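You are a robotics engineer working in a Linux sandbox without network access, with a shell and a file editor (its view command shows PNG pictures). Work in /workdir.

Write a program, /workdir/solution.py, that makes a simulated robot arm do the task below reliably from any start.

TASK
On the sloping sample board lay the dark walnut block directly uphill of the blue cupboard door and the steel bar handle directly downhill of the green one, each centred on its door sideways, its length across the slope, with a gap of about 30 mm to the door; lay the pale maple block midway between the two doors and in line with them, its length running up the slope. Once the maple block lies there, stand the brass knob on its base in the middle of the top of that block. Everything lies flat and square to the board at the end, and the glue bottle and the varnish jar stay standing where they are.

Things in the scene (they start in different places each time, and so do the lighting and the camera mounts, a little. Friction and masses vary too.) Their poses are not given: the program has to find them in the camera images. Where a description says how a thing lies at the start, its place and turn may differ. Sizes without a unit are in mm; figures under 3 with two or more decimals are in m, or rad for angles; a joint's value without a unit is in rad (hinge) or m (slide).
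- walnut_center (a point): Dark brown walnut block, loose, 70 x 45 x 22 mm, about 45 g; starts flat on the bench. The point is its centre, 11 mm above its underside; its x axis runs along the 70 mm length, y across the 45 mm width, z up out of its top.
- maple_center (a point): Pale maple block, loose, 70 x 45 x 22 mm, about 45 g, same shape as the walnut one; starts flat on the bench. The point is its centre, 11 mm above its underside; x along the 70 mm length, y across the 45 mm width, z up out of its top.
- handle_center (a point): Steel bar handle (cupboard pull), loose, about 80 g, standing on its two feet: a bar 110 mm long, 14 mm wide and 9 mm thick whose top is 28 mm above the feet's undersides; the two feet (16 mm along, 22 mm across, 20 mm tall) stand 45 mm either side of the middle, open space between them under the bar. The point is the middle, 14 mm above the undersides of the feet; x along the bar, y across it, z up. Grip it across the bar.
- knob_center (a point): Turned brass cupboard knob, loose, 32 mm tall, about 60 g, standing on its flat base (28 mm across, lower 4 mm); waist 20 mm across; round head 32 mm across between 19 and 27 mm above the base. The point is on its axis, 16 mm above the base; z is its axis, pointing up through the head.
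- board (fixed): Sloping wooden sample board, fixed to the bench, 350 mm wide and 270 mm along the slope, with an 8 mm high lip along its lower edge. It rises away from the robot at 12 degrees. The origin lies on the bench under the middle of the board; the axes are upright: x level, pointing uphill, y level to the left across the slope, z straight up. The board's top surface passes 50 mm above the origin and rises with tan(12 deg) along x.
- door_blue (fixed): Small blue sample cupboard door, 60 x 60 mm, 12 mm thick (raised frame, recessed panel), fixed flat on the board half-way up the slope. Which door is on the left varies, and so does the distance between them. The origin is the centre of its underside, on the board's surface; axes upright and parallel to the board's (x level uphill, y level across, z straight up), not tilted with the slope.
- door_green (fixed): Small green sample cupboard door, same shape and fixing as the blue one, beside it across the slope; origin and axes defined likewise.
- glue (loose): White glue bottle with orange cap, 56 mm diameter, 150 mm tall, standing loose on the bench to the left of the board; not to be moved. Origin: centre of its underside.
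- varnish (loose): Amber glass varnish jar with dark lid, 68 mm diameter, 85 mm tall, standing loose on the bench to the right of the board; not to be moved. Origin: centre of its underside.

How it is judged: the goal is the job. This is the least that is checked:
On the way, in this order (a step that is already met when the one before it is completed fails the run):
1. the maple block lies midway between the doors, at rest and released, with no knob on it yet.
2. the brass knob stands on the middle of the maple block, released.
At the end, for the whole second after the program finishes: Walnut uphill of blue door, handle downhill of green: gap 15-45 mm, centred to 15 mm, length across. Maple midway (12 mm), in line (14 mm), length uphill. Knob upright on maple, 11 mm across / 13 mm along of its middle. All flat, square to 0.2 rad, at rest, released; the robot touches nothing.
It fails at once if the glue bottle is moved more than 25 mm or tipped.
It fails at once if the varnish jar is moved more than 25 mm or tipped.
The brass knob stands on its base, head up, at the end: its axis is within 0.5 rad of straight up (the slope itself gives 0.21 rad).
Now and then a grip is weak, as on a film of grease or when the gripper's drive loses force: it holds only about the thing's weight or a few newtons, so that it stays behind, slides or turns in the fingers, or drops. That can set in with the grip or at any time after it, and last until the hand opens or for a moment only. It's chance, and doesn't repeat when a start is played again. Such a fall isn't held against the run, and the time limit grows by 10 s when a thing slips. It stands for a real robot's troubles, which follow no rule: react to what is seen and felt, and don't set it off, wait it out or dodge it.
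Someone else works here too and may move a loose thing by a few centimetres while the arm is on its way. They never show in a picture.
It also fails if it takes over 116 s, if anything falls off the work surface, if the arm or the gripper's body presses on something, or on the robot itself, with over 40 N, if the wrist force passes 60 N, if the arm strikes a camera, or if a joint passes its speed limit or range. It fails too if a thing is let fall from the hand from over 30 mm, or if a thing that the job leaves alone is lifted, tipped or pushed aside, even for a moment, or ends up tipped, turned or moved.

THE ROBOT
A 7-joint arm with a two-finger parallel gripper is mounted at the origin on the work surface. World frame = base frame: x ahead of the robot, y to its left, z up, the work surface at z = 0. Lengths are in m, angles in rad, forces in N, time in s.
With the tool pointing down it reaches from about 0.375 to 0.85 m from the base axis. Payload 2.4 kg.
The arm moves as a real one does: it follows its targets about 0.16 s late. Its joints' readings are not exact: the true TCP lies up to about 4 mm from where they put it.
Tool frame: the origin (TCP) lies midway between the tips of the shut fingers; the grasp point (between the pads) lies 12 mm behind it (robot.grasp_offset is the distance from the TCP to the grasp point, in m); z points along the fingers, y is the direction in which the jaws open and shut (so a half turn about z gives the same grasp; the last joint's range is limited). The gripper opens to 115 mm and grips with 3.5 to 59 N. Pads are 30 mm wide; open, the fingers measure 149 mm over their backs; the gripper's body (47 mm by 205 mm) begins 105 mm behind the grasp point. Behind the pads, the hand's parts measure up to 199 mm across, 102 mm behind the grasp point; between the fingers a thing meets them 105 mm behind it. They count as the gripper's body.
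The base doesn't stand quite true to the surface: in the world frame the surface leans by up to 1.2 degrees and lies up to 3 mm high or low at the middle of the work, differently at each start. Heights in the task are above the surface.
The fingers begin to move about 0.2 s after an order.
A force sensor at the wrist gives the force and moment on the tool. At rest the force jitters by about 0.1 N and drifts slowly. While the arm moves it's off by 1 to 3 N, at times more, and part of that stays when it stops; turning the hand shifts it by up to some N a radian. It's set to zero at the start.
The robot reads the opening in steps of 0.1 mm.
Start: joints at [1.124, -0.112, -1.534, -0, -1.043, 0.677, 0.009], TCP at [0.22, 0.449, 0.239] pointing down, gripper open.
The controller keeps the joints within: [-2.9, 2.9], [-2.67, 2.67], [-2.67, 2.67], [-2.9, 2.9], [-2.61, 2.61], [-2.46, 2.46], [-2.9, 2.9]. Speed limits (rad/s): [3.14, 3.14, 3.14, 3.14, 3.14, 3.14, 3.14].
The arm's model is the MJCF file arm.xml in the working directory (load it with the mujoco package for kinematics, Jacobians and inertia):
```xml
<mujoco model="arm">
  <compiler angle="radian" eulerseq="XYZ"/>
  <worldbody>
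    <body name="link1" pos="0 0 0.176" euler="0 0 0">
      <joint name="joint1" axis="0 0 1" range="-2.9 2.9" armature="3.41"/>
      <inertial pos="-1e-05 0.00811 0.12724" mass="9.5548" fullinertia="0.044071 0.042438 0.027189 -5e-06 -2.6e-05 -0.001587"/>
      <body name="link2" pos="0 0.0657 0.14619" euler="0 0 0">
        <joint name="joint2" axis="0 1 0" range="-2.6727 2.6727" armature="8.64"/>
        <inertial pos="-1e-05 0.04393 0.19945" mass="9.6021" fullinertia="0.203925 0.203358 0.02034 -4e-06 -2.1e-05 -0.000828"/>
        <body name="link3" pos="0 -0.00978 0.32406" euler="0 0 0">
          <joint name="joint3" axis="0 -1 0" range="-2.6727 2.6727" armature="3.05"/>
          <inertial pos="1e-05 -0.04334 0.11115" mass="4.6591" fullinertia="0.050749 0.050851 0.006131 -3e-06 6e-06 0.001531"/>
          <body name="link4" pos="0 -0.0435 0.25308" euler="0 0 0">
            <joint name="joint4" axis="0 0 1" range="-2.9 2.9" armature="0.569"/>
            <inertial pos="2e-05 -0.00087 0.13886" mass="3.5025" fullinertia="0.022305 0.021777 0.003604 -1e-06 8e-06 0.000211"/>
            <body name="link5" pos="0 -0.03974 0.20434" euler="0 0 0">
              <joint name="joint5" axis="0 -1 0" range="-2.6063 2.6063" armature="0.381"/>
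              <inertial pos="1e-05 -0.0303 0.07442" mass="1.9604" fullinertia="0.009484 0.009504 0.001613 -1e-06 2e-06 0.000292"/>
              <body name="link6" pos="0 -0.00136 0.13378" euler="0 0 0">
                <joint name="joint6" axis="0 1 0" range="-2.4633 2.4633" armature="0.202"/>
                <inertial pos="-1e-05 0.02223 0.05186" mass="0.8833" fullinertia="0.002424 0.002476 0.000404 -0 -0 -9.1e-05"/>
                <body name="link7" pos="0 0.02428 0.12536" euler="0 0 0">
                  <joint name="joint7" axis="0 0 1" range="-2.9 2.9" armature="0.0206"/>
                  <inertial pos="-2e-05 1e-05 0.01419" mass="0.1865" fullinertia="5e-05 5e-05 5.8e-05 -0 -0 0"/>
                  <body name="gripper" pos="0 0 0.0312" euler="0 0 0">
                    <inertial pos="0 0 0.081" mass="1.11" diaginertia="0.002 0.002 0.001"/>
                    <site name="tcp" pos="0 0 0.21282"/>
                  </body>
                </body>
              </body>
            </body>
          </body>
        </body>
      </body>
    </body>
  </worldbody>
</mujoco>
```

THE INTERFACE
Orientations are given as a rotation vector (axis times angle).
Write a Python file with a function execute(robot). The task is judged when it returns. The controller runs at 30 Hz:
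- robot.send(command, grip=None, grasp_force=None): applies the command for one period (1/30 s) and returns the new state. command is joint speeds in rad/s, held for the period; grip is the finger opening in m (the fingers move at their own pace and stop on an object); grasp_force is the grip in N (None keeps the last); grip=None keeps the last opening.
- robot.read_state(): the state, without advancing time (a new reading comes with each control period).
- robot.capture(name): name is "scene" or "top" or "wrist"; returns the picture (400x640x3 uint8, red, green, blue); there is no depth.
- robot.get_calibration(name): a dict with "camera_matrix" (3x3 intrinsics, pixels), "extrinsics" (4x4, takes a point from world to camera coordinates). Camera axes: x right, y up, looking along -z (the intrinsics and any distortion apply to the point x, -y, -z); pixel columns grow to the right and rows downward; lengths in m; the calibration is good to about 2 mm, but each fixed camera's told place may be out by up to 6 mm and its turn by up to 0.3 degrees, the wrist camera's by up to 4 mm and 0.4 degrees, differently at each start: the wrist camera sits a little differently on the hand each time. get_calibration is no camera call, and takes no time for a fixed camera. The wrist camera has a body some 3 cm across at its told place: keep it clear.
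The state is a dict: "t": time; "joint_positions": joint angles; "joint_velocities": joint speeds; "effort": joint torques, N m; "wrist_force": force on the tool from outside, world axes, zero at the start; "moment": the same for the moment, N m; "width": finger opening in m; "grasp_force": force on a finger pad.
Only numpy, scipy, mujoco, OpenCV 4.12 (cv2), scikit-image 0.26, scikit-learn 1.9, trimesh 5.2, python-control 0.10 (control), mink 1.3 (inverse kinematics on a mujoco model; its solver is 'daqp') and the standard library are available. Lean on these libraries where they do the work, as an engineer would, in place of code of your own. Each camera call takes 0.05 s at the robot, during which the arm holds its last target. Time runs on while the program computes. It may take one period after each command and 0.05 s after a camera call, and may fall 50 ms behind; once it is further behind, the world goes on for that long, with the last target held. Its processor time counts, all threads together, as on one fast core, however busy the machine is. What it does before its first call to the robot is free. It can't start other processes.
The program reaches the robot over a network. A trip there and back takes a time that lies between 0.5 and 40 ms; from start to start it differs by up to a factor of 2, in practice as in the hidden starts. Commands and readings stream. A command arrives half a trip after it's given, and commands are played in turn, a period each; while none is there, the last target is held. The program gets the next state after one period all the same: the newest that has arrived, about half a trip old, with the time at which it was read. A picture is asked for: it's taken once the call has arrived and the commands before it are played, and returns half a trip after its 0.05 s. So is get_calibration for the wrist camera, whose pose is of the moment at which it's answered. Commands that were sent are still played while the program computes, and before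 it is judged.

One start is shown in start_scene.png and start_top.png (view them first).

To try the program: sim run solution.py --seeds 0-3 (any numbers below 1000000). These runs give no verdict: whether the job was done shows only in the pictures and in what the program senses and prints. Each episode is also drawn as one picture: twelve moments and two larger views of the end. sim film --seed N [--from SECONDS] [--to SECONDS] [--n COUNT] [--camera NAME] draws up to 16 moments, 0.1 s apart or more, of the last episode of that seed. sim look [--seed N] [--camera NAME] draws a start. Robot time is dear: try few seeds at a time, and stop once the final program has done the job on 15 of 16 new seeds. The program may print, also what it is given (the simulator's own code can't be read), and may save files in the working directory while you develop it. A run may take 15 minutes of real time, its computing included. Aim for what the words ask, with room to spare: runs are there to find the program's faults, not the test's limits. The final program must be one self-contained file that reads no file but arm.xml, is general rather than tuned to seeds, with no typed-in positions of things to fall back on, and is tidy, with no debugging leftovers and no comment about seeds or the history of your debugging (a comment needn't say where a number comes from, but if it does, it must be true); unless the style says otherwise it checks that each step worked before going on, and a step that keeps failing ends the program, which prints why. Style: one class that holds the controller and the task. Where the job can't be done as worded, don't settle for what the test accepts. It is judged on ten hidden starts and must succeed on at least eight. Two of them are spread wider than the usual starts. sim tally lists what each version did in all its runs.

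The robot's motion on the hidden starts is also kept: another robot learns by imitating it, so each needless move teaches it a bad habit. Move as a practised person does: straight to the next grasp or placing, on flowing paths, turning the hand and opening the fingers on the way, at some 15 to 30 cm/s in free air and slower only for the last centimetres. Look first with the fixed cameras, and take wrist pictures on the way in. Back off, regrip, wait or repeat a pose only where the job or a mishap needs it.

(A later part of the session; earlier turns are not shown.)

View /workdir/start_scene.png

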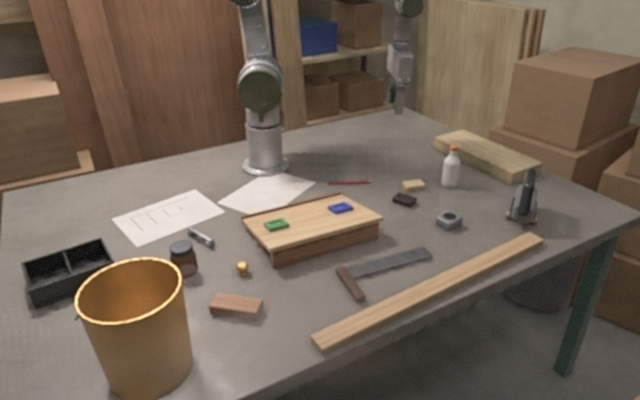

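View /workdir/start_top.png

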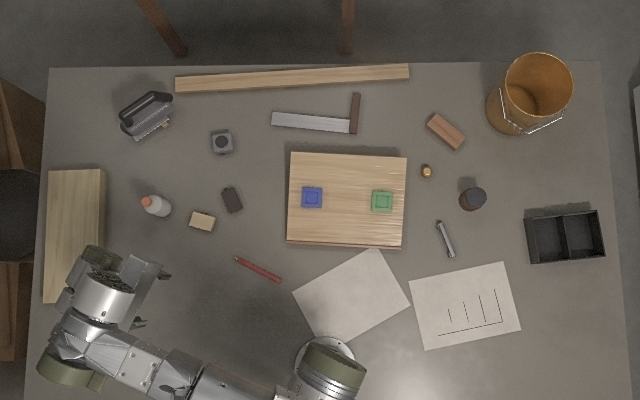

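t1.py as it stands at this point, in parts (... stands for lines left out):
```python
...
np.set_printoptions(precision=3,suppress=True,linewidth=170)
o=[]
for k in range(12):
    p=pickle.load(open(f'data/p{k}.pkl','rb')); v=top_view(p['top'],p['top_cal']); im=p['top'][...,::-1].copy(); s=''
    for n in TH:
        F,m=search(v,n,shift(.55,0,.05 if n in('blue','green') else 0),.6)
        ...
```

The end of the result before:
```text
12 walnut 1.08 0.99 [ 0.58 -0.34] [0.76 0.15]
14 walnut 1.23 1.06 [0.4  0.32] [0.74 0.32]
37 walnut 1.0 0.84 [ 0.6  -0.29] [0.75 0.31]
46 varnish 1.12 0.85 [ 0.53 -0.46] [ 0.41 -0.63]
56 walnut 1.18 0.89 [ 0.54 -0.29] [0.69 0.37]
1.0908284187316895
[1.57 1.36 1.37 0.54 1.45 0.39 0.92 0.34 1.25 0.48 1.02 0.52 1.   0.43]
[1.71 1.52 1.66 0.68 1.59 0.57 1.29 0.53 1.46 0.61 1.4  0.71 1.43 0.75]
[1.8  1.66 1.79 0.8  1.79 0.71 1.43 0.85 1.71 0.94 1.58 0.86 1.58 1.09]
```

```bash
cd /workdir; cat > solution.py <<'E'
"""Lay two blocks, a handle and a knob out on the sloping sample board.

The overhead camera gives a first map of the bench. On the way in to each grasp and each placing
the wrist camera refines it, by fitting the known shapes to the edges in its pictures. A move is
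a sum of overlapping smooth strokes, so a correction blends in while the arm keeps going.

Every thing has a frame with its origin on its underside and z up. The hand's frame has its origin
at the TCP, z pointing back along the fingers, the jaws along y and the camera on the -x side.
"""
from itertools import product
from types import SimpleNamespace

import cv2
import mink
import mujoco
import numpy as np
from numpy.linalg import inv, norm
from scipy.spatial import ConvexHull

PERIOD = 1 / 30
START_JOINTS = np.array([1.124, -0.112, -1.534, 0.0, -1.043, 0.677, 0.009])
ARM_LAG = 0.2           # from sending a target to reading that the arm is there
PICTURE_AGE = 0.055     # from taking a picture to the state that is read after it
SPEED = 0.26
TURN_RATE = 1.3
CREEP = 0.018           # speed at which a part is lowered onto its support
WRIST_RANGE = 2.6
REACH = (0.375, 0.85)
MAX_OPENING = 0.115
GRIP_FORCE = 20.0
TOUCH_FORCE = 3.5
BUMP_FORCE = 8.0
TIP_CLEARANCE = 0.0055  # between the finger tips and the surface that a part rests on
MAX_TRIES = 5

SLOPE = np.radians(12)
BOARD_SIZE = (0.270, 0.350)
BOARD_HEIGHT = 0.050
DOOR_SIZE = 0.060
DOOR_GAP = 0.030
BLOCK_HEIGHT = 0.022

TOP_STEP, WRIST_STEP = 0.003, 0.002     # grids on which the two cameras' pictures are searched
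FLIP = np.diag([1.0, -1.0, -1.0, 1.0])
LOG = np.log(np.arange(256, dtype=np.float32) + 6)


# ---------------------------------------------------------------- frames and shapes

def frame(x=0.0, y=0.0, z=0.0, yaw=0.0, lean_x=0.0, lean_y=0.0):
    """4x4 frame: turned by yaw about z, then leaned about a level axis."""
    c, s = np.cos(yaw), np.sin(yaw)
    out = np.eye(4)
    out[:3, :3] = cv2.Rodrigues(np.array([lean_x, lean_y, 0.0]))[0] @ [[c, -s, 0], [s, c, 0], [0, 0, 1]]
    out[:3, 3] = x, y, z
    return out


def wrap(angle, period=2 * np.pi):
    return (angle + period / 2) % period - period / 2


def pose_of(f):
    """The six arguments of frame() that give f."""
    sine = np.hypot(f[0, 2], f[1, 2])
    lean = np.array([-f[1, 2], f[0, 2], 0.0]) * np.arctan2(sine, f[2, 2]) / max(sine, 1e-9)
    level = cv2.Rodrigues(-lean)[0] @ f[:3, :3]
    return np.r_[f[:3, 3], np.arctan2(level[1, 0], level[0, 0]), lean[:2]]


def hand_pose(f):
    """Pose of a hand frame, its yaw counted so that the last joint stays within half a turn."""
    pose = pose_of(f)
    pose[3] += wrap(wrist_angle(pose)) * -1 + wrist_angle(pose)
    return pose


def wrist_angle(pose):
    """Roughly the last joint's angle with the hand at this pose."""
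    return np.arctan2(pose[1], pose[0]) - np.pi - pose[3]


def twist(step):
    """4x4 frame from a shift and a rotation vector."""
    out = np.eye(4)
    out[:3, :3] = cv2.Rodrigues(np.array(step[3:], float))[0]
    out[:3, 3] = step[:3]
    return out


def apply(f, points):
    return np.asarray(points) @ f[:3, :3].T + f[:3, 3]


def rectangle(length, width, z, x=0.0, y=0.0):
    return np.array([[x + i * length / 2, y + j * width / 2, z] for i, j in ((1, 1), (-1, 1), (-1, -1), (1, -1))])


def box(length, width, bottom, top, x=0.0, y=0.0):
    return [rectangle(length, width, bottom, x, y), rectangle(length, width, top, x, y)]


def ring(radius, z):
    angle = np.arange(16) * np.pi / 8
    return np.c_[radius * np.cos(angle), radius * np.sin(angle), np.full(16, z)]


def edges(lines, spacing):
    """A body that is only lines: points along them, and the line's direction at each."""
    points, tangents = [], []
    for a, b in np.array(lines):
        count = max(1, round(norm(b - a) / spacing))
        points += [a + (b - a) * (i + 0.5) / count for i in range(count)]
        tangents += [(b - a) / norm(b - a)] * count
    return SimpleNamespace(points=np.array(points), tangents=np.array(tangents), hulls=[])


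def shape(*solids, spacing=0.004):
    """A body made of convex solids, each given as a stack of outlines."""
    lines = [pair for solid in solids for loop in solid for pair in zip(loop, np.roll(loop, 1, axis=0))]
    lines += [pair for solid in solids if len(solid[0]) == 4 for pair in zip(solid[0], solid[-1])]
    body = edges(lines, spacing)
    body.solids = [np.vstack(solid) for solid in solids]
    body.corners = np.vstack(body.solids)
    body.hulls = [np.unique(ConvexHull(solid).equations.round(6), axis=0) for solid in body.solids]
    return body


def pad_edges(opening):
    """The outline of the two grooved finger pads as the wrist camera sees it."""
    outline = [(-0.014, 0.009, 0.002), (-0.014, 0, 0.002), (-0.010, 0, 0.002), (0, 0.006, 0.002),
               (0.010, 0, 0.002), (0.014, 0, 0.002), (0.014, 0, 0.063), (0.014, 0.009, 0.063)]
    chains = [np.add(outline, [0, opening / 2, 0]) * [1, side, 1] for side in (-1, 1)]
    return edges([pair for chain in chains for pair in zip(chain, chain[1:])], 0.002)


def hand_solids(opening):
    """The parts of the hand that show in the wrist camera's picture."""
    solids = [box(0.03, 0.205, 0.117, 0.125)]
    for side in (-1, 1):
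        solids += [box(0.03, 0.017, 0, 0.11, y=side * (opening / 2 + 0.0085)),
                   box(0.03, 0.056, 0.102, 0.117, y=side * (opening / 2 + 0.04))]
    return [np.vstack(solid) for solid in solids]


def lying(body, rotation):
    """Frame of a body turned by a rotation vector and then rested on the ground over the origin."""
    rest = twist(np.r_[0, 0, 0, rotation])
    corners = apply(rest, body.corners)
    low, high = corners.min(0), corners.max(0)
    return frame(*-(low + high)[:2] / 2, -low[2]) @ rest


def box_distance(points, centre, half):
    """Signed distance from points to an upright box."""
    x, y, z = (abs(points[i] - centre[i]) - half[i] for i in range(3))
    outside = np.sqrt(np.maximum(x, 0) ** 2 + np.maximum(y, 0) ** 2 + np.maximum(z, 0) ** 2)
    return outside + np.minimum(np.maximum(np.maximum(x, y), z), 0)


def clearances(hands, openings, obstacles, load=None):
    """Gap between the hand, with the corners `load` in it, and each obstacle: a row per hand frame."""
    back = np.float32(inv(hands))
    local = back[:, :3, :3] @ np.float32(np.vstack(obstacles).T) + back[:, :3, 3:]
    x, y, z = local.transpose(1, 0, 2)
    finger = np.float32(np.reshape(openings, (-1, 1))) / 2 + 0.0085
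    gaps = [box_distance((x, abs(y) - finger, z), (0, 0, 0.06), (0.015, 0.0085, 0.06)),
            box_distance((x, y, z), (0, 0, 0.18), (0.024, 0.103, 0.067)),
            box_distance((x, y, z), (-0.02, 0, 0.29), (0.07, 0.055, 0.115))]
    if load is not None:
        low, high = np.float32(load.min(0)), np.float32(load.max(0))
        gaps.append(box_distance((x, y, z), (low + high) / 2, (high - low) / 2))
    starts = np.cumsum([0] + [len(points) for points in obstacles[:-1]])
    return np.minimum.reduceat(np.minimum.reduce(gaps), starts, axis=1)


def progress(elapsed, duration):
    """Share of a stroke that is done: it speeds up smoothly, cruises and slows down smoothly."""
    ramp = min(0.5, duration / 2)

    def covered(t):
        t = np.maximum(t, 0)
        return np.where(t < ramp, t / 2 - ramp / (2 * np.pi) * np.sin(np.pi * t / ramp), t - ramp / 2)

    return (covered(elapsed) - covered(elapsed - duration + ramp)) / (duration - ramp)


def stroke_time(step, speed=SPEED):
    cruise = max(norm(step[:3]) / speed, norm(step[3:]) / TURN_RATE)
    return cruise + 0.5 if cruise > 0.5 else max(np.sqrt(2 * cruise), 0.3)


# ---------------------------------------------------------------- vision

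def make_view(image, intrinsics, camera):
    """A picture with its projection and a mask of the pixels that are free to be searched."""
    return SimpleNamespace(log=cv2.GaussianBlur(cv2.LUT(image, LOG), (3, 3), 0.7), eye=camera[:3, 3],
                           matrix=intrinsics @ (FLIP @ inv(camera))[:3], free=np.ones(image.shape[:2], np.uint8))


def project(view, points):
    seen = points @ view.matrix[:, :3].T + view.matrix[:, 3]
    return seen[..., :2] / np.maximum(seen[..., 2:], 1e-3)


def sample(view, image, points):
    return cv2.remap(image, np.float32(project(view, points))[None], None, cv2.INTER_NEAREST)[0]


def cover(view, where, solids):
    """Take convex solids out of the search."""
    for solid in solids:
        outline = cv2.convexHull(project(view, apply(where, solid)).round().astype(np.int32))
        cv2.fillConvexPoly(view.free, outline, 0)
        cv2.polylines(view.free, [outline], True, 0, 4)


def rectify(view, plane, half, step):
    """The picture and its mask as seen square-on to a plane, and each pixel's place in that plane."""
    nx, ny = (np.broadcast_to(half, 2) / step).astype(int)
    to_image = view.matrix @ plane @ [[step, 0, -nx * step], [0, step, -ny * step], [0, 0, 0], [0, 0, 1]]
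    size, flags = (2 * nx + 1, 2 * ny + 1), cv2.INTER_LINEAR | cv2.WARP_INVERSE_MAP
    patch = cv2.warpPerspective(view.log, to_image, size, flags=flags, borderMode=cv2.BORDER_REPLICATE)
    free = cv2.erode(cv2.warpPerspective(view.free, to_image, size, flags=flags), None)
    x, y = np.meshgrid(np.arange(-nx, nx + 1) * step, np.arange(-ny, ny + 1) * step)
    return patch, free, np.dstack([x, y, 0 * x])


def tint_of(log):
    """Red over green and green over blue, as logarithms: shade and shadow leave them unchanged."""
    return -np.diff(log, axis=-1)


def likeness(tints, thing):
    """How well tints match a thing's, anywhere between its plain look and its look in glare."""
    offset, fade = tints - np.float32(thing.tint), np.float32(np.subtract(thing.glare, thing.tint))
    faded = np.clip(offset @ fade / (fade @ fade), 0, 1)
    offset -= faded[..., None] * fade
    miss = (offset[..., 0] ** 2 + offset[..., 1] ** 2) / thing.tolerance ** 2
    return np.exp(-0.5 * miss ** 2) * (1 - 0.3 * faded ** 2)


def self_hidden(body, eye):
    """Which edge points of a body lie behind the body itself."""
    out = np.zeros(len(body.points), bool)
    for planes in body.hulls:
        height = body.points @ planes[:, :3].T + planes[:, 3] + 0.0003
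        rate = (eye - body.points) @ planes[:, :3].T
        crossing = -height / np.where(rate == 0, 1e-12, rate)
        out |= np.where(rate < 0, crossing, 0).max(1) < np.where(rate >= 0, crossing, 1).min(1)
    return out


def make_stencil(body, rest, period, step):
    """Templates of a resting body seen from above, one per turn: its area and its edges' directions."""
    seen = ~self_hidden(body, apply(inv(rest), [0, 0, 10.0]))
    points, tangents = apply(rest, body.points[seen]), body.tangents[seen] @ rest[:3, :3].T
    upper = (points[:, 2] > 0.55 * points[:, 2].max()) & (abs(tangents[:, 2]) < 0.5)
    points, tangents = points[upper], tangents[upper]
    radius = int((norm(points[:, :2], axis=1).max() + 0.016) / step)
    size, templates = 2 * radius + 1, {}
    for yaw in np.arange(0, max(period, 0.01), np.radians(6 if period <= np.pi else 9)):
        turn = frame(yaw=yaw)
        fine = np.zeros((4 * size, 4 * size), np.float32)
        for solid in body.solids:
            corners = (apply(turn @ rest, solid)[:, :2] / step + radius) * 4 + 1.5
            cv2.fillConvexPoly(fine, cv2.convexHull(corners.round().astype(np.int32)), 1)
        area = cv2.resize(fine, (size, size), interpolation=cv2.INTER_AREA)
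        distance = cv2.distanceTransform(np.uint8(area < 0.5), cv2.DIST_L2, 3) * step
        surround = (distance > 0.006) & (distance < 0.017)
        pixels = apply(turn, points)[:, :2] / step + radius
        angle = 2 * (np.arctan2(tangents[:, 1], tangents[:, 0]) + yaw + np.pi / 2)
        share = np.clip(1 - abs(np.arange(size) - pixels[..., None]), 0, 1) / np.sqrt(len(points))
        directions = [share[:, 1].T * wave(angle) @ share[:, 0] for wave in (np.cos, np.sin)]
        templates[yaw] = np.float32(np.dstack([area / area.sum() - surround / surround.sum(), *directions]))
    return SimpleNamespace(templates=templates, rest=rest, period=period, step=step, radius=radius,
                           height=points[:, 2].mean())


def search(view, thing, stencil, ground, half, turn=np.pi, allowed=None):
    """Score and foot frame of a stencil's best match within `half` and `turn` of the frame `ground`."""
    step, radius = stencil.step, stencil.radius
    patch, free, places = rectify(view, ground @ frame(z=stencil.height), np.add(half, radius * step), step)
    tints = cv2.GaussianBlur(tint_of(patch), (3, 3), 0.7) - view.bench_tint
    dx, dy = (cv2.Scharr(patch, -1, *order, scale=1 / 32) for order in ((1, 0), (0, 1)))
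    xx, yy, xy = (cv2.transform(a * b, np.ones((1, 3))) for a, b in ((dx, dx), (dy, dy), (dx, dy)))
    energy = xx + yy + 0.003
    features = np.dstack([likeness(tints, thing), (xx - yy) / energy, 2 * xy / energy]) * free[..., None]
    places = places[radius:-radius, radius:-radius]
    mask = None if allowed is None else np.uint8(allowed(apply(ground, places)))
    best = 0.0, ground
    for yaw, template in stencil.templates.items():
        if min(yaw, stencil.period - yaw) <= turn:
            _, score, _, (column, row) = cv2.minMaxLoc(cv2.matchTemplate(features, template, cv2.TM_CCORR), mask)
            if score > best[0]:
                best = score, ground @ frame(*places[row, column], yaw)
    return best


def visible_edges(view, body, where):
    """The edge points in sight, their directions, and their share of those that face the camera."""
    facing = ~self_hidden(body, apply(inv(where), view.eye))
    points = apply(where, body.points)
    keep = facing & (sample(view, view.free, points) > 0)
    return points[keep], body.tangents[keep] @ where[:3, :3].T, keep.sum() / max(facing.sum(), 1)


def nearest_edges(view, points, tangents, reach):
    """For projected edge points: their normals, and the offset and strength of the best edge near each."""
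    pixels = project(view, points)
    along = project(view, points + 1e-3 * tangents) - pixels
    along /= norm(along, axis=1, keepdims=True) + 1e-9
    normals = along[:, ::-1] * [-1, 1]
    grid = np.float32(pixels[:, None, None] + np.array([-1.5, 0, 1.5])[:, None, None] * along[:, None, None]
                      + np.arange(-reach - 1.5, reach + 2)[:, None] * normals[:, None, None])
    colour = cv2.remap(view.log, grid.reshape(len(points), -1, 2), None, cv2.INTER_LINEAR,
                       borderMode=cv2.BORDER_REPLICATE).reshape(len(points), 3, -1, 3).mean(1)
    contrast = norm(np.diff(colour, axis=1), axis=2)
    left, mid, right = contrast[:, :-2], contrast[:, 1:-1], contrast[:, 2:]
    steps = np.arange(-reach, reach + 1)
    merit = mid * (mid >= left) * (mid > right) * np.exp(-(steps / reach) ** 2)
    best = np.arange(len(points)), merit.argmax(1)
    bend = np.minimum(left[best] - 2 * mid[best] + right[best], -1e-6)
    offsets = steps[best[1]] + np.clip(0.5 * (left[best] - right[best]) / bend, -0.5, 0.5)
    return normals, offsets, np.clip(merit[best] / 0.04 - 0.4, 0, 1)


def fit(view, body, where, pivot, spread, reaches=(6, 4, 3, 2)):
    """Pull a body's edges onto those in the picture.

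    `spread` is how far off `where` may be along and about the axes of `pivot`. Returns the frame
    and its support: the share of the visible edges found, in the direction in which that is least.
    """
    spread, moved, support = np.array(spread), np.zeros(6), 0.0
    for reach in reaches:
        points, tangents, _ = visible_edges(view, body, where)
        if len(points) < 12:
            return where, 0.0
        normals, offsets, strength = nearest_edges(view, points, tangents, reach)
        depth = points @ view.matrix[2, :3] + view.matrix[2, 3]
        sideways = np.sum(normals * project(view, points), axis=1)
        slope = (normals @ view.matrix[:2, :3] - np.outer(sideways, view.matrix[2, :3])) / depth[:, None]
        slope = slope @ pivot[:3, :3]
        jacobian = np.c_[slope, np.cross(apply(inv(pivot), points), slope)]
        step = np.zeros(6)
        for scale in (reach, reach / 2, reach / 3, reach / 3):
            weight = 0.15 * strength / (1 + ((offsets - jacobian @ step) / scale) ** 2) ** 2
            step = np.linalg.solve(jacobian.T * weight @ jacobian + np.diag(spread ** -2),
                                   jacobian.T @ (weight * offsets) - moved / spread ** 2)
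        where, moved = pivot @ twist(step) @ inv(pivot) @ where, moved + step
        found = strength * (abs(offsets - jacobian @ step) < 1.5)
        shares = np.linalg.solve(normals.T @ normals + 0.5 * np.eye(2), normals.T * found @ normals)
        support = np.linalg.eigvals(shares).real.min()
    return where, support


def colour_match(view, thing, where):
    """How much of a thing's visible inside has its colour."""
    solid = max(thing.body.solids, key=lambda corners: corners[:, 2].max())
    centre = solid.mean(0)
    points = apply(where, np.vstack([centre + share * (solid - centre) for share in (0.15, 0.3, 0.45, 0.6)]))
    free = sample(view, view.free, points)
    tints = tint_of(sample(view, view.log, points)) - view.bench_tint
    return likeness(tints, thing) @ free / max(int(free.sum()), 1)


# ---------------------------------------------------------------- the things

def make_thing(name, body, tint, glare, tolerance, period=0.0, toppled=(), **more):
    """A thing's shape, its tints against the bench's, and its stencils: upright first, then toppled.

    `period` is the turn after which it looks the same; 0 for a round thing.
    """
    rests = [(np.eye(4), period)] + [(lying(body, rotation), turn) for rotation, turn in toppled]
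    stencils = {step: [make_stencil(body, rest, turn, step) for rest, turn in rests]
                for step in (TOP_STEP, WRIST_STEP)}
    return SimpleNamespace(name=name, body=body, tint=tint, glare=glare, tolerance=tolerance, period=period,
                           stencils=stencils, where=None, foot=None, rest=0, seen_close=False, done=False, **more)


def make_parts():
    """The four loose parts. A grip is (hand's yaw on the part, width, reluctance to use it)."""
    quarter = np.pi / 2
    block = dict(body=shape(box(0.070, 0.045, 0, BLOCK_HEIGHT)), period=np.pi,
                 toppled=[((quarter, 0, 0), np.pi), ((0, quarter, 0), np.pi)],
                 grips=[(0, 0.045, 0), (np.pi, 0.045, 0), (quarter, 0.070, 0.8), (-quarter, 0.070, 0.8)],
                 grip_height=0.011, depths=(-0.007, 0.006), slide=0.010, height_error=0.003)
    handle = shape(box(0.1085, 0.013, 0.019, 0.028), box(0.0155, 0.0215, 0, 0.020, -0.045),
                   box(0.0155, 0.0215, 0, 0.020, 0.045))
    knob = shape([ring(0.0138, 0), ring(0.0138, 0.004)], [ring(0.010, 0.004), ring(0.010, 0.016)],
                 [ring(0.0157, 0.019), ring(0.0157, 0.027), ring(0.0105, 0.032)])
    return (make_thing("walnut block", tint=(0.085, -0.04), glare=(0.01, -0.07), tolerance=0.036, **block),
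            make_thing("maple block", tint=(0.07, 0.15), glare=(0.04, 0.09), tolerance=0.045, **block),
            make_thing("handle", handle, (-0.035, -0.085), (-0.06, -0.13), 0.05, np.pi,
                       toppled=[((quarter, 0, 0), 2 * np.pi)],
                       grips=[(0, 0.014, 0), (np.pi, 0.014, 0), (quarter, 0.110, 9), (-quarter, 0.110, 9)],
                       grip_height=0.0235, depths=(0.003, 0.014), slide=0.015, height_error=0.007),
            make_thing("knob", knob, (0.16, 0.42), (0.08, 0.18), 0.07, toppled=[((quarter, 0, 0), 2 * np.pi)],
                       grips=[(yaw, 0.031, 0) for yaw in np.arange(16) * np.pi / 8],
                       grip_height=0.023, depths=(0.003, 0.015), slide=0.006, height_error=0.005))


# ---------------------------------------------------------------- the robot and its job

class SampleBoardJob:
    """Controller and task. InterruptedError is a mishap to recover from; RuntimeError ends the job."""

    def __init__(self, robot):
        self.robot = robot
        model = mujoco.MjModel.from_xml_path("arm.xml")
        self.target, self.sensed = mink.Configuration(model), mink.Configuration(model)
        self.reach_task = mink.FrameTask("tcp", "site", position_cost=1.0, orientation_cost=0.5)
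        self.posture_task = mink.PostureTask(model, [0, 0.002, 0.002, 0.01, 0.01, 0.01, 0], gain=0.05)
        self.posture_task.set_target(START_JOINTS)
        self.limits = [mink.ConfigurationLimit(model),
                       mink.VelocityLimit(model, {f"joint{i}": 2.4 for i in range(1, 8)})]
        self.target.update(START_JOINTS)
        self.origin = hand_pose(self._hand_frame(START_JOINTS))
        self.strokes, self.clock = [], 0.0
        self.opening, self.next_opening = MAX_OPENING, None
        self.state = self.held = self.in_hand = self.held_width = None
        self.intrinsics = self.mount = self.wrist_tint = None

        self.walnut, self.maple, self.handle, self.knob = self.parts = make_parts()
        door = shape(box(DOOR_SIZE, DOOR_SIZE, 0, 0.012))
        self.blue, self.green = self.doors = (
            make_thing("blue door", door, (-0.25, -0.7), (-0.12, -0.3), 0.15, np.pi / 2),
            make_thing("green door", door, (-0.5, 0.32), (-0.2, 0.08), 0.13, np.pi / 2))
        # The bottle and the jar are found by their tops, and kept clear of with room for the camera's error.
        self.glue, self.varnish = self.bystanders = (
            make_thing("glue bottle", shape([ring(0.014, 0.13), ring(0.014, 0.15)]), (0.38, 0.22), (0.14, 0.03), 0.07,
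                       bulk=np.vstack([ring(0.034 if z < 0.13 else 0.022, z) for z in np.arange(0.015, 0.16, 0.02)])),
            make_thing("varnish jar", shape([ring(0.033, 0.075), ring(0.033, 0.085)]), (-0.05, -0.09), (-0.08, -0.15),
                       0.06, bulk=np.vstack([ring(0.039, z) for z in (0.01, 0.03, 0.05, 0.07, 0.09)]
                                            + [ring(0.018, 0.09)])))
        self.board_offset = 0.0
        self.clutter = np.empty((0, 3))
        self.bench_heights = {}

    # ------------------------------------------------------------ the task

    def run(self):
        self._survey()
        tries = {part.name: 0 for part in self.parts}
        while not self._finished():
            part = self._next_part()
            tries[part.name] += 1
            if tries[part.name] > MAX_TRIES:
                raise RuntimeError(f"the {part.name} is not in place after {MAX_TRIES} tries")
            try:
                self._pick(part)
                self._place(part)
            except InterruptedError as mishap:
                print(f"{self.state['t']:.1f} s, {part.name}: {mishap}")
                self._recover(part)
        print(f"{self.state['t']:.1f} s: all four parts are in place")

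    def _next_part(self):
        """The nearest part that is still to do; the knob comes last."""
        if self.knob.done and not self.maple.done:
            return self.knob
        hand = self._planned_pose()[:3]
        return min((part for part in self.parts if not part.done),
                   key=lambda part: (part is self.knob, norm(part.where[:3, 3] - hand)))

    def _goal(self, part):
        """The frame at which a part is to lie."""
        if part is self.walnut:
            return self.blue.where @ frame(x=DOOR_SIZE / 2 + DOOR_GAP + 0.0225, yaw=np.pi / 2)
        if part is self.handle:
            return self.green.where @ frame(x=-(DOOR_SIZE / 2 + DOOR_GAP + 0.009), yaw=np.pi / 2)
        if part is self.maple:
            return (self.blue.where + self.green.where) / 2
        return self.maple.where @ frame(z=BLOCK_HEIGHT) if self.maple.done else self.knob.home

    def _judge(self, part):
        """Note whether a part lies as it should, to about half of the error that is allowed."""
        error = pose_of(inv(self._goal(part)) @ part.where)
        turn = wrap(error[3], part.period) if part.period else 0.0
        part.done = bool(abs(error[:2]).max() < 0.007 and abs(error[2]) < 0.012 and abs(turn) < 0.1
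                         and norm(error[4:]) < 0.15 and (part is not self.knob or self.maple.done))
        return error[0], error[1], turn

    def _pick(self, part):
        grasp = self._choose_grasp(part)
        self._travel(part.where @ grasp.hand, part.foot, grasp.hover, grasp.opening)
        for look, lead in enumerate((0.85, 0.2, 0.1, 0.1, 0.1)):
            self._run_until(self._arrival() - lead)
            before = part.where
            if self._sight(self._look(), part, 0.07):
                shift = abs(apply(part.where, part.body.corners) - apply(before, part.body.corners))[:, :2].max()
                if shift > 0.02:
                    print(f"{self.state['t']:.1f} s, {part.name}: it has moved")
                    grasp = self._choose_grasp(part)
                self._travel(part.where @ grasp.hand, part.foot, grasp.hover, grasp.opening)
                if look and shift < 0.009:
                    break
            elif look:
                raise InterruptedError("not where it was last seen")
        else:
            raise InterruptedError("it does not lie still")
        self._add_stroke(np.r_[-grasp.hover * part.foot[:3, 2], 0, 0, 0], 0.45 + grasp.hover / 0.08)
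        if self._run_guarded(self._arrival(), part.foot[:3, 2], BUMP_FORCE):
            grasp.used.append(grasp.key)
            raise InterruptedError("the fingers met something on the way down")
        self._close(grasp.width)
        self.held, self.held_width, self.in_hand = part, self.state["width"], inv(grasp.hand)

    def _place(self, part):
        turn = self._choose_turn(part)
        hover = 0.025
        self._travel(self._goal(part) @ turn @ inv(self.in_hand), self._goal(part), hover)
        for look, lead in enumerate((1.0, 0.25, 0.1, 0.1, 0.1)):
            self._run_until(self._arrival() - lead)
            view = self._look()
            self._check_hold(view)
            self._sight_board(view, part)
            before = self._planned_pose()
            self._travel(self._goal(part) @ turn @ inv(self.in_hand), self._goal(part), hover)
            change = self._planned_pose() - before
            if look and norm(change[:3]) < 0.007 and norm(change[3:]) < 0.1:
                break
        goal = self._goal(part) @ turn
        self._lower(goal[:3, 2], hover)
        self._release()
        part.where = part.foot = goal
        part.rest, part.seen_close = 0, True
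        view = self._look()
        if not self._sight(view, part, 0.012):
            raise InterruptedError("not seen lying where it was put down")
        across, along, turned = self._judge(part)
        print(f"{self.state['t']:.1f} s, {part.name}: put down {1000 * across:.1f} mm, {1000 * along:.1f} mm "
              f"and {turned:.2f} rad from its place")

    def _finished(self):
        """Once every part has been placed, draw back and check those that are in sight."""
        if not all(part.done for part in self.parts):
            return False
        self._back_off(0.11, MAX_OPENING)
        view = self._look()
        for part in (self.knob, self.maple, self.walnut, self.handle):
            if visible_edges(view, part.body, part.where)[2] > 0.6 and not self._sight(view, part, 0.05):
                self._find_again(part)
            cover(view, part.where, part.body.solids)
        for part in self.parts:
            self._judge(part)
        return all(part.done for part in self.parts)

    def _recover(self, part):
        """Let go, rise far enough to see, and find out where the part is now."""
        self.held = None
        self._halt(0.0)
        self._back_off(0.07, 0.09)
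        self._find_again(part)
        self._judge(part)

    # ------------------------------------------------------------ gripping and letting go

    def _close(self, width):
        self.opening = 0.0
        for _ in range(45):
            self._tick()
            if self.state["grasp_force"] > 0.7 * GRIP_FORCE or self.state["width"] < width - 0.006:
                break
        if abs(self.state["width"] - width) > 0.005:
            raise InterruptedError(f"the fingers closed to {1000 * self.state['width']:.0f} mm")
        if self.state["grasp_force"] < 0.7 * GRIP_FORCE:
            raise InterruptedError(f"the grip is only {self.state['grasp_force']:.1f} N")

    def _lower(self, normal, hover):
        """Bring the held part down to just above its support, then creep on until it is felt."""
        overshoot = 0.014
        creep = hover / 2 + overshoot
        self._add_stroke(np.r_[-normal * hover / 2, 0, 0, 0], 0.6)
        self._add_stroke(np.r_[-normal * creep, 0, 0, 0], creep / CREEP + 0.5)
        if not self._run_guarded(self._arrival() + ARM_LAG, normal, TOUCH_FORCE):
            print(f"{self.state['t']:.1f} s, {self.held.name}: no touch was felt")

    def _release(self):
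        self.held, self.opening = None, min(self.held_width + 0.014, MAX_OPENING)
        for _ in range(30):
            self._tick()
            if self.state["width"] > self.opening - 0.004:
                return
        raise RuntimeError("the fingers do not open")

    # ------------------------------------------------------------ choosing grasps

    def _choose_grasp(self, part):
        """The grasp that best combines room for the hand, a deep hold and little turning."""
        goal, now = self._goal(part), self._planned_pose()
        pitches = np.radians((0, 15, -15, 30, -30) if part.rest == 0 else (45, -45))
        used = part.__dict__.setdefault("blocked", [])
        options = []
        for key in product(part.grips, pitches, (0, part.slide, -part.slide)):
            (yaw, width, reluctance), pitch, slide = key
            hand = frame(z=part.grip_height, yaw=yaw) @ frame(lean_y=pitch) @ frame(x=slide)
            on_ground = inv(part.foot) @ part.where @ hand
            if abs(on_ground[2, 1]) > 0.15 or on_ground[2, 2] < 0.6:
                continue
            depth = min(part.depths[1], *((f[2, 3] - 0.015 * abs(f[2, 0]) - TIP_CLEARANCE) / f[2, 2]
                                          for f in (hand, on_ground)))
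            hand = hand @ frame(z=-depth)
            pose = hand_pose(part.where @ hand)
            if depth < part.depths[0] or abs(wrist_angle(pose)) > WRIST_RANGE:
                continue
            onward = min(self._turning(pose, goal @ turn @ hand) for turn in self._turns(part)) if part.period else 0
            cost = (reluctance + 0.4 * abs(pose[3] - now[3]) + onward + 1.5 * abs(pitch) + 0.5 * (slide != 0)
                    + 80 * (part.depths[1] - depth) + 3 * (key in used))
            for gap, extra in ((0.013, 0.0), (0.007, 0.5)):
                options.append(SimpleNamespace(hand=hand, width=width, opening=min(width + 2 * gap, MAX_OPENING),
                                               cost=cost + extra, key=key, used=used))
        obstacles, weights = self._obstacles(part, near=part.foot)
        best = None
        for option in sorted(options, key=lambda option: option.cost):
            if best and option.cost > best.cost:
                break
            way_down = [part.foot @ frame(z=z) @ inv(part.foot) @ part.where @ option.hand for z in (0, 0.02, 0.045)]
            gaps = clearances(way_down, option.opening, obstacles).min(0)
            option.cost += weights @ np.maximum(1 - gaps / 0.012, 0) ** 2
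            if gaps[:2].min() > -0.003 and (best is None or option.cost < best.cost):
                best = option
        if best is None:
            raise RuntimeError(f"there is no room to grasp the {part.name}")
        top = apply(inv(part.foot) @ part.where, part.body.corners)[:, 2].max()
        best.hover = top + 0.018 - TIP_CLEARANCE
        return best

    @staticmethod
    def _turns(part):
        """The turns of a part that leave it lying the same."""
        return [frame(yaw=yaw) for yaw in np.arange(0, 2 * np.pi, part.period or np.pi / 8)]

    @staticmethod
    def _turning(pose, hand):
        """Cost of turning the hand from a pose to a frame."""
        end = hand_pose(hand)
        return 0.4 * abs(end[3] - pose[3]) + norm(end[4:]) ** 2 + 9 * (abs(wrist_angle(end)) > WRIST_RANGE)

    def _choose_turn(self, part):
        """Which way round to lay the held part: little turning, room for the hand, a door in sight."""
        goal, now, turns = self._goal(part), self._planned_pose(), self._turns(part)
        hands = [goal @ turn @ inv(self.in_hand) for turn in turns]
        obstacles, weights = self._obstacles(part, near=goal)
        gaps = clearances(hands, self.held_width + 0.014, obstacles)
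        costs = np.maximum(1 - gaps / 0.005, 0) ** 2 @ weights + [self._turning(now, hand) for hand in hands]
        if not any(door.seen_close for door in self.doors):
            costs += [apply(inv(hand), self._goal(self.maple)[:3, 3])[0] > 0.05 for hand in hands]
        return turns[np.argmin(costs)]

    def _obstacles(self, part, near=None):
        """Points on each thing but `part`, bottle and jar first, and how bad it is to come close to each.

        With `near`, a foot frame, only those around it count, and not the surface it rests on.
        """
        board = self._board()
        x, y = (np.linspace(-size / 2, size / 2, round(size / 0.016)) for size in BOARD_SIZE)
        found = [(apply(thing.where, thing.bulk), 12) for thing in self.bystanders]
        found += [(apply(thing.where, thing.body.points[::3]), 4) for thing in self.parts + self.doors
                  if thing is not part]
        found.append((apply(board, [(x[0] + dx, v, 0.008) for dx in (0, 0.01) for v in y]), 4))
        if near is None or not self._over_board(near[:3, 3]):
            found.append((apply(board, [(u, v, 0) for u in x for v in y]), 5))
        if near is not None:
            found.append((self.clutter, 1))
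            found[2:] = [(points[norm(points - near[:3, 3], axis=1) < 0.25], weight) for points, weight in found[2:]]
        found = [entry for entry in found if len(entry[0])]
        return [points for points, _ in found], np.array([weight for _, weight in found])

    # ------------------------------------------------------------ the map of the bench

    def _survey(self):
        """Calibrate the wrist camera on the finger pads, and find everything in the overhead picture."""
        self.state = self.robot.read_state()
        view = self._look_down()
        image, calibration = self.robot.capture("wrist"), self.robot.get_calibration("wrist")
        self.state = self.robot.read_state()
        self.intrinsics = calibration["camera_matrix"]
        told = inv(calibration["extrinsics"] @ self._hand_frame(self.state["joint_positions"]))
        close = make_view(image, self.intrinsics, told)
        pads, support = fit(close, pad_edges(self.state["width"]), np.eye(4), np.eye(4),
                            [0.003] * 3 + [0.005] * 3, (14, 10, 7, 5, 3, 2, 2))
        self.mount = inv(pads) @ told if support > 0.5 else told
        self.wrist_tint = np.median(tint_of(close.log[:200:4, ::4]).reshape(-1, 2), axis=0)

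        for door in self.doors:
            self._map(view, door, frame(np.mean(REACH), 0, BOARD_HEIGHT), (0.25, 0.35))
            door.where = fit(view, door.body, door.where, door.where, [0.003, 0.003, 1e-4, 1e-4, 1e-4, 0.1], (2, 2))[0]
        self._square_doors()
        board = self._board()
        outline = shape(box(*BOARD_SIZE, -0.001, 0), spacing=0.01)
        fitted, _ = fit(view, outline, board, board, [0.002, 0.02, 1e-4, 1e-4, 1e-4, 0.01], (9, 6, 4, 2))
        self.board_offset = (inv(board) @ fitted)[1, 3]
        cover(view, self._board(), outline.solids)

        centre = frame(*board[:2, 3])
        for thing in (self.maple, self.knob, self.varnish, self.glue, self.handle, self.walnut):
            side = {self.glue.name: 1, self.varnish.name: -1}.get(thing.name, 0)
            self._map(view, thing, centre @ frame(y=0.4 * side), (0.28, 0.22 if side else 0.54), self._beside_board)
            cover(view, thing.where, thing.body.solids + ([thing.bulk * [0.85, 0.85, 1]] if side else []))
        self.knob.home = self.knob.where

        patch, free, places = rectify(view, centre @ frame(z=0.02), (0.35, 0.6), 0.008)
        odd = (norm(tint_of(patch) - view.bench_tint, axis=2) > 0.07) & (cv2.erode(free, None) > 0)
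        self.clutter = apply(centre @ frame(z=0.03), places[odd])

    def _map(self, view, thing, ground, half, allowed=None):
        score, thing.foot = search(view, thing, thing.stencils[TOP_STEP][0], ground, half, allowed=allowed)
        thing.where = thing.foot
        if score < 0.6:
            raise RuntimeError(f"the {thing.name} is not to be seen from above")

    def _square_doors(self):
        """Give both doors the board's axes: x up the slope, y along the line between them."""
        across = self.blue.where[:2, 3] - self.green.where[:2, 3]
        axes = frame(yaw=wrap(np.arctan2(-across[0], across[1]), np.pi)) @ frame(lean_y=-SLOPE)
        for door in self.doors:
            door.where = door.foot = frame(*door.where[:3, 3]) @ axes

    def _board(self):
        return (self.blue.where + self.green.where) / 2 @ frame(y=self.board_offset)

    def _over_board(self, points):
        return np.all(abs(apply(inv(self._board()), points)[..., :2]) < np.divide(BOARD_SIZE, 2), axis=-1)

    def _beside_board(self, points):
        """Which points lie off the board, in front of the robot and within its reach."""
        distance = norm(points[..., :2], axis=-1)
        return (~self._over_board(points) & (distance > REACH[0]) & (distance < REACH[1])
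                & (points[..., 0] > 0.5 * abs(points[..., 1])))

    def _bench_height(self, point):
        """Height of the leaning bench: a plane through the heights measured so far, else level."""
        centre = self._board()[:2, 3]
        rows = [np.r_[1, place[:2] - centre, place[2]] / error for place, error in self.bench_heights.values()]
        system = np.vstack([np.c_[np.diag([1 / 0.003, 1 / 0.012, 1 / 0.012]), np.zeros(3)], *rows])
        return np.linalg.lstsq(system[:, :3], system[:, 3])[0] @ np.r_[1, point[:2] - centre]

    def _shift_map(self, offset):
        """Correct what only the overhead camera has seen by an error found in that camera's map."""
        shift = frame(*offset[:2])
        for thing in self.parts + self.doors + self.bystanders:
            if not thing.seen_close:
                thing.where, thing.foot = shift @ thing.where, shift @ thing.foot
        self.clutter = apply(shift, self.clutter)

    # ------------------------------------------------------------ looking

    def _look_down(self):
        image, calibration = self.robot.capture("top"), self.robot.get_calibration("top")
        view = make_view(image, calibration["camera_matrix"], inv(calibration["extrinsics"]))
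        patch = rectify(view, frame(np.mean(REACH)), (0.25, 0.6), 0.01)[0]
        view.bench_tint = np.median(tint_of(patch).reshape(-1, 2), axis=0)
        return view

    def _look(self):
        """A wrist picture. The target runs ahead first, so that the arm flows on while it is held."""
        self._tick(2.2)
        before = self.state
        image = self.robot.capture("wrist")
        self.state = after = self.robot.read_state()
        span = max(after["t"] - before["t"], PICTURE_AGE)
        joints = after["joint_positions"] - (after["joint_positions"] - before["joint_positions"]) * PICTURE_AGE / span
        hand = self._hand_frame(joints)
        view = make_view(image, self.intrinsics, hand @ self.mount)
        view.hand, view.bench_tint = hand, self.wrist_tint
        cover(view, hand, hand_solids(after["width"]))
        return view

    def _match(self, view, thing, stencil, ground, half, turn=np.pi, allowed=None):
        """Search for a thing, then fit it. Returns how convincing the match is, and its foot frame."""
        _, foot = search(view, thing, stencil, ground, half, turn, allowed)
        where, support = fit(view, thing.body, foot @ stencil.rest, foot, [0.01, 0.01, 0.006, 0.01, 0.01, 0.1])
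        share = visible_edges(view, thing.body, where)[2]
        quality = (support + 0.35 * colour_match(view, thing, where)) * min(1, share / 0.45)
        return quality, where @ inv(stencil.rest)

    def _sight(self, view, part, half):
        """Look for a part near where it is thought to be, and update the map. True if it was seen."""
        stencil = part.stencils[WRIST_STEP][part.rest]
        for turn in (0.15, np.pi):
            quality, foot = self._match(view, part, stencil, part.foot, half, turn)
            if quality > 0.75:
                break
        else:
            return False
        # The height is taken mostly from the support, as a thing's size in the picture gives it only roughly.
        local = pose_of(inv(part.foot) @ foot)
        height = 0.3 * local[2]
        if not self._over_board(foot[:3, 3]):
            self.bench_heights[part.name] = foot[:3, 3], part.height_error
            height = self._bench_height(foot[:3, 3]) - part.foot[2, 3]
        ray = apply(inv(part.foot), view.eye) - local[:3] - [0, 0, stencil.height]
        yaw = wrap(local[3], stencil.period) if stencil.period else 0.0
        foot = part.foot @ frame(*(local[:3] + ray * (height - local[2]) / ray[2]), yaw)
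        offset, first = foot[:3, 3] - part.foot[:3, 3], not part.seen_close
        part.foot, part.where, part.seen_close = foot, foot @ stencil.rest, True
        if first and norm(offset[:2]) < 0.016:
            self._shift_map(offset)
        return True

    def _sight_board(self, view, part):
        """Refine the doors' places, and that of the maple block if the knob is to go on it."""
        for door in self.doors:
            if visible_edges(view, door.body, door.where)[2] < 0.55:
                continue
            half = 0.008 if door.seen_close else 0.022
            quality, where = self._match(view, door, door.stencils[WRIST_STEP][0], door.where, half, 0.01)
            if quality > 0.9:
                offset, first = where[:3, 3] - door.where[:3, 3], not door.seen_close
                door.where, door.seen_close = frame(*offset * (1 if first else 0.6)) @ door.where, True
                self.bench_heights[door.name] = door.where[:3, 3] - [0, 0, BOARD_HEIGHT], 0.002
                if first:
                    self._shift_map(offset)
        for door in self.doors:
            if not door.seen_close:
                door.where[2, 3] = self._bench_height(door.where[:3, 3]) + BOARD_HEIGHT
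        self._square_doors()
        if part is self.knob and self.maple.done and self._sight(view, self.maple, 0.05):
            self._judge(self.maple)

    def _check_hold(self, view):
        """Measure how the part sits between the pads, where it can slide and turn about the jaws' axis."""
        part = self.held
        pivot = view.hand @ frame(z=0.012)
        spread = [0.004, 0.001, 0.004, 0.005, 0.06, 0.01]
        where, support = fit(view, part.body, view.hand @ self.in_hand, pivot, spread)
        self.in_hand = inv(view.hand) @ where if False else self.in_hand
        cover(view, where, part.body.solids)

    def _find_again(self, part):
        """Find a part that has got away, however it lies: under the hand, or else from overhead."""
        for _ in range(2):
            view = self._look()
            if self._find_in(view, part, WRIST_STEP, view.hand[:3, 3], 0.17):
                return
            if self._find_in(self._look_down(), part, TOP_STEP, self._board()[:3, 3], (0.32, 0.6)):
                return
            self._travel(self._hand_frame(START_JOINTS), np.eye(4), 0.0, MAX_OPENING)
            self._run_until(self._arrival() + ARM_LAG)
        raise RuntimeError(f"the {part.name} is nowhere to be seen")

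    def _find_in(self, view, part, step, centre, half):
        for other in self.parts:
            if other is not part:
                cover(view, other.where, other.body.solids)
        board = self._board()
        grounds = [(frame(*centre[:2], self._bench_height(centre)), half, self._beside_board),
                   (board, np.divide(BOARD_SIZE, 2), None)]
        matches = []
        for (ground, extent, allowed), (rest, stencil) in product(grounds, enumerate(part.stencils[step])):
            quality, foot = self._match(view, part, stencil, ground, extent, allowed=allowed)
            local = pose_of(inv(ground) @ foot)
            matches.append((quality - 0.1 * (rest > 0), rest, ground @ frame(*local[:2], 0, local[3])))
        quality, rest, foot = max(matches, key=lambda match: match[0])
        if quality < 0.8:
            return False
        part.rest, part.foot, part.where = rest, foot, foot @ part.stencils[step][rest].rest
        return True

    # ------------------------------------------------------------ moving

    def _hand_frame(self, joints):
        self.sensed.update(joints)
        return self.sensed.get_transform_frame_to_world("tcp", "site").as_matrix() @ FLIP

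    def _pose_at(self, time, extra=()):
        return self.origin + sum(np.multiply.outer(progress(time - start, duration), step)
                                 for step, start, duration in [*self.strokes, *extra])

    def _planned_pose(self):
        return self.origin + sum(step for step, _, _ in self.strokes)

    def _arrival(self):
        return max([self.clock] + [start + duration for _, start, duration in self.strokes])

    def _add_stroke(self, step, duration):
        self.strokes.append((step, self.clock, duration))

    def _tick(self, periods=1.0):
        """Advance along the strokes, send one command, and check that nothing has left the fingers."""
        self.clock += periods * PERIOD
        if self.next_opening and self.clock >= self.next_opening[0]:
            self.opening, self.next_opening = self.next_opening[1], None
        for stroke in [stroke for stroke in self.strokes if stroke[1] + stroke[2] < self.clock - 1]:
            self.origin = self.origin + stroke[0]
            self.strokes = [other for other in self.strokes if other is not stroke]
        self.reach_task.set_target(mink.SE3.from_matrix(frame(*self._pose_at(self.clock)) @ FLIP))
        speeds = mink.solve_ik(self.target, [self.reach_task, self.posture_task], PERIOD, "daqp", 1e-6,
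                               limits=self.limits)
        self.target.integrate_inplace(speeds, PERIOD)
        self.state = self.robot.send(speeds, self.opening, GRIP_FORCE)
        if self.held and self.state["width"] < self.held_width - 0.005:
            raise InterruptedError("it slipped out of the fingers")

    def _run_until(self, time):
        while self.clock < time:
            self._tick()

    def _run_guarded(self, time, normal, limit):
        """Run on until `time`, unless something pushes back along `normal`: then stop and return True."""
        forces = [self.state["wrist_force"] @ normal]
        while self.clock < time:
            self._tick()
            forces.append(self.state["wrist_force"] @ normal)
            if forces[-1] - np.median(forces[-15:]) > limit and forces[-1] - forces[0] > limit / 2:
                self._halt(ARM_LAG)
                return True
        return False

    def _halt(self, rewind):
        """Drop the strokes, and take the target back to where it was `rewind` seconds ago."""
        now, earlier = self._pose_at(self.clock), self._pose_at(self.clock - rewind)
        self.origin, self.strokes, self.next_opening = now, [(earlier - now, self.clock, 2 * PERIOD)], None

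    def _back_off(self, height, opening):
        """Rise away from the surface below, opening the fingers once they are clear of it."""
        place = self._planned_pose()[:3]
        normal = self._board()[:3, 2] if self._over_board(place) else np.array([0, 0, 1.0])
        step = np.r_[normal * height, 0, 0, 0]
        self._add_stroke(step, stroke_time(step))
        self.next_opening = self.clock + 0.2, opening
        self._run_until(self._arrival() + ARM_LAG)

    def _travel(self, hand, ground, hover, opening=None):
        """Head for `hover` above a hand frame along the ground's normal, by the quickest clear arch."""
        start, normal = self._planned_pose(), ground[:3, 2]
        end = hand_pose(hand) + np.r_[hover * normal, 0, 0, 0]
        distance, moving = norm((end - start)[:2]), self._arrival() > self.clock
        if moving and distance < 0.02 and norm((end - start)[3:]) < 0.3:
            self._add_stroke(end - start, stroke_time(end - start, 0.1))
            return
        away = self._board()[:3, 2] if self._over_board(start[:3]) else np.array([0, 0, 1.0])
        arch = 0.0 if moving else min(0.06, 0.5 * distance)
        routes = []
        for extra, (lead, trail) in product((0, 0.025, 0.05, 0.09, 0.14), ((0.3, 0.45), (0.6, 0.7), (1, 1))):
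            top = max(start[2] + arch * (start[2] < 0.15), end[2] + arch) + extra
            up = np.r_[away * (top - start[2]) / away[2], 0, 0, 0]
            down = np.r_[normal * (end[2] - top) / normal[2], 0, 0, 0]
            across = end - start - up - down
            up_time, across_time, down_time = stroke_time(up, 0.22), stroke_time(across), stroke_time(down, 0.2)
            set_off = self.clock + lead * up_time * (up[2] > 0.001)
            arrive = max(set_off + across_time + trail * down_time, set_off + down_time)
            routes.append((arrive, [(up, self.clock, up_time), (across, set_off, across_time),
                                    (down, arrive - down_time, down_time)]))
        obstacles, _ = self._obstacles(self.held)
        load = apply(self.in_hand, self.held.body.corners) if self.held else None
        best = -np.inf, None, None
        for arrive, strokes in sorted(routes, key=lambda route: route[0]):
            times = np.linspace(self.clock, max(arrive, self._arrival()), 28)
            poses = self._pose_at(times, strokes)
            open_time = strokes[1][1] + 0.2
            openings = np.where(times > open_time, opening or self.state["width"], self.state["width"])
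            gaps = clearances([frame(*pose) for pose in poses], openings, obstacles, load)
            # Near either end the gap need only grow from what it is there.
            wanted = np.minimum.reduce([gaps[i] + 0.25 * norm(poses[:, :2] - poses[i, :2], axis=1)[:, None]
                                        for i in (0, -1)]).clip(max=0.022)
            spare = (gaps - wanted).min()
            if spare > best[0] + 0.001:
                best = spare, strokes, open_time
            if spare > -0.004:
                break
        self.strokes += best[1]
        if opening:
            self.next_opening = best[2], opening


def execute(robot):
    cv2.setNumThreads(1)
    try:
        SampleBoardJob(robot).run()
    except RuntimeError as failure:
        print(f"Stopped: {failure}")
E
cat > devtail.py <<'E'

# ---- development harness
import pickle, time, os, traceback, zlib
class Rec:
    def __init__(s,r): s.r=r; s.ev=[]
    def _do(s,k,*a):
        o=getattr(s.r,k)(*a); s.ev.append((k,a,o)); return o
    def send(s,*a): return s._do('send',*a)
    def read_state(s): return s._do('read_state')
    def capture(s,n): return s._do('capture',n)
    def get_calibration(s,n): return s._do('get_calibration',n)
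class Dev(SampleBoardJob):
    def _match(s,view,thing,stencil,*a,**k):
        q,f=super()._match(view,thing,stencil,*a,**k)
        s.robot.ev.append(('match',(thing.name,q),f@stencil.rest)); return q,f
    def _look(s):
        v=super()._look(); s.robot.ev.append(('view',(s.held.name if s.held else None,s.in_hand),(v.hand,s.mount,s.intrinsics,s.wrist_tint))); return v
    def _choose_grasp(s,p):
        g=super()._choose_grasp(p); print(f"   grasp {p.name} {np.round(g.key[0],3)} pitch {g.key[1]:.2f} slide {g.key[2]} open {g.opening:.3f} cost {g.cost:.2f}"); return g
JOB=Dev
def execute(robot):
    cv2.setNumThreads(1)
    r=Rec(robot); j=JOB(r)
    try: j.run()
    except Exception: print(traceback.format_exc()[-900:])
    tag='%04x'%(zlib.crc32(r.ev[1][2].tobytes())&0xffff); print('log',tag)
    pickle.dump(r.ev,open(f'data/r{tag}.pkl','wb'))
E
cat > t8.py <<'E'
import solution as S, pickle, numpy as np, cv2, time
from solution import *
np.set_printoptions(precision=3,suppress=True,linewidth=200)
cv2.setNumThreads(1)
P=[pickle.load(open(f'data/p{k}.pkl','rb')) for k in range(12)]
D=P+[dict(P[0],top=cv2.imread(f'looks/t{s}.png')[...,::-1].copy()) for s in range(100,160)]
class Fake:
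    def __init__(s,p): s.p=p
    def read_state(s): return s.p['state2']
    def capture(s,n): return s.p[n]
    def get_calibration(s,n): return s.p[n+'_cal']
o=[]
for k,p in enumerate(D):
    j=SampleBoardJob(Fake(p)); t0=time.time(); j._survey(); t1=time.time()-t0; txt=''
    im=p['top'][...,::-1].copy(); v=j._look_down()
    for u in project(v,j.clutter): im[int(np.clip(u[1],0,399)),int(np.clip(u[0],0,639))]=(255,0,0)
    for th in j.parts+j.doors+j.bystanders:
        for u in project(v,apply(th.where,th.body.corners)): im[int(u[1]),int(u[0])]=(0,0,255)
        cv2.putText(im,th.name[0],tuple(project(v,th.where[:3,3]).astype(int)+8),0,.4,(0,255,255))
    for u in project(v,apply(j._board(),rectangle(*BOARD_SIZE,0))): cv2.circle(im,tuple(u.round().astype(int)),2,(0,0,255))
    o.append(im[60:310,100:560]); tt=0
    for part in j.parts:
        t0=time.time(); j.strokes=[]
        g=j._choose_grasp(part); j._travel(part.where@g.hand,part.foot,g.hover,g.opening); tt=max(tt,time.time()-t0)
        if g.cost>2 or g.key[1] or g.key[2] or g.key[0][2]: txt+=f' {part.name[:3]} w{g.width} o{g.opening:.3f} p{g.key[1]:.2f} s{g.key[2]} c{g.cost:.1f} T{j._arrival():.1f};'
    print(k,f'{t1:.2f} {tt:.3f} off {j.board_offset*1e3:.0f}',txt)
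for j in range(3): cv2.imwrite(f'm{j}.png',np.vstack([np.hstack(o[j*24+i:j*24+i+4]) for i in range(0,24,4)]))
E
OMP_NUM_THREADS=1 python t8.py
```

```text
0 1.08 0.028 off -13 
1 1.12 0.030 off -5 
2 1.16 0.039 off 10  wal w0.07 o0.096 p0.00 s0 c1.3 T2.0; map w0.07 o0.096 p0.00 s0 c1.5 T2.6;
3 1.18 0.032 off 6  han w0.014 o0.040 p0.52 s0 c1.6 T2.4;
4 1.44 0.043 off 2 
5 1.29 0.033 off -3 
6 1.26 0.042 off -4 
7 1.44 0.047 off 2 
8 1.11 0.036 off -0 
9 1.44 0.044 off -4 
10 1.15 0.033 off -0  wal w0.045 o0.071 p0.00 s0.01 c1.3 T2.1;
11 1.01 0.027 off -10 
12 1.05 0.028 off 4  han w0.014 o0.040 p0.26 s0 c1.0 T2.5;
13 1.06 0.028 off -2 
14 1.02 0.026 off 7 
15 1.03 0.033 off 7  han w0.014 o0.040 p0.26 s0 c1.4 T2.4;
16 1.03 0.035 off -8 
17 1.07 0.028 off 9 
18 1.01 0.030 off 12 
19 1.07 0.041 off 0  wal w0.07 o0.096 p0.00 s0 c1.4 T4.1;
20 1.16 0.036 off 5 
21 1.11 0.028 off -3 
22 1.03 0.028 off -3  map w0.07 o0.096 p0.00 s0 c1.7 T2.5;
23 1.03 0.028 off 8 
24 1.15 0.028 off -0  han w0.014 o0.040 p0.26 s0 c1.5 T2.2;
25 1.05 0.033 off -8 
26 1.18 0.037 off 4 
27 1.14 0.035 off 7 
28 1.03 0.027 off -2 
29 1.02 0.036 off 1 
30 1.02 0.028 off 1 
31 1.05 0.029 off 1 
32 0.99 0.027 off -2 
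33 0.97 0.027 off 2 
34 0.99 0.027 off -1 
35 0.98 0.027 off -7 
36 1.00 0.026 off -5 
37 1.01 0.028 off 2  wal w0.07 o0.096 p0.00 s0 c1.4 T4.4;
38 1.00 0.027 off 10 
39 1.01 0.027 off 3 
40 1.13 0.029 off 0 
41 1.05 0.027 off -3 
42 1.02 0.031 off 6 
43 1.02 0.027 off -13 
44 1.02 0.027 off 2 
45 1.10 0.027 off 2 
46 1.15 0.036 off -2 
47 1.07 0.043 off 4 
48 1.10 0.031 off -4  wal w0.045 o0.071 p0.00 s0.01 c1.0 T2.4;
49 1.09 0.031 off 5 
50 1.12 0.040 off -4 
51 1.24 0.039 off 1 
52 1.02 0.028 off -5 
53 1.12 0.028 off -6  map w0.07 o0.096 p0.00 s0 c1.1 T2.3;
54 1.05 0.047 off -6 
55 1.26 0.035 off 1 
56 1.03 0.027 off 12  han w0.014 o0.040 p0.52 s0.015 c3.2 T2.4;
57 1.01 0.029 off -9  map w0.07 o0.096 p0.00 s0 c1.3 T2.2;
58 1.03 0.028 off 13 
59 1.05 0.027 off 6 
60 1.03 0.028 off -9 
61 1.07 0.039 off 5 
62 1.16 0.027 off 1 
63 0.99 0.027 off 5 
64 1.06 0.028 off -6  han w0.014 o0.040 p0.00 s-0.015 c1.4 T4.7;
65 1.04 0.029 off 2 
66 1.09 0.027 off 11  map w0.07 o0.096 p0.00 s0 c1.5 T2.4;
67 1.08 0.031 off -0 
68 1.07 0.030 off -1 
69 1.02 0.028 off -8 
70 1.00 0.030 off -10  map w0.045 o0.071 p0.00 s-0.01 c2.9 T4.2;
71 1.04 0.029 off 1  wal w0.045 o0.071 p0.26 s0 c1.4 T2.4;
```

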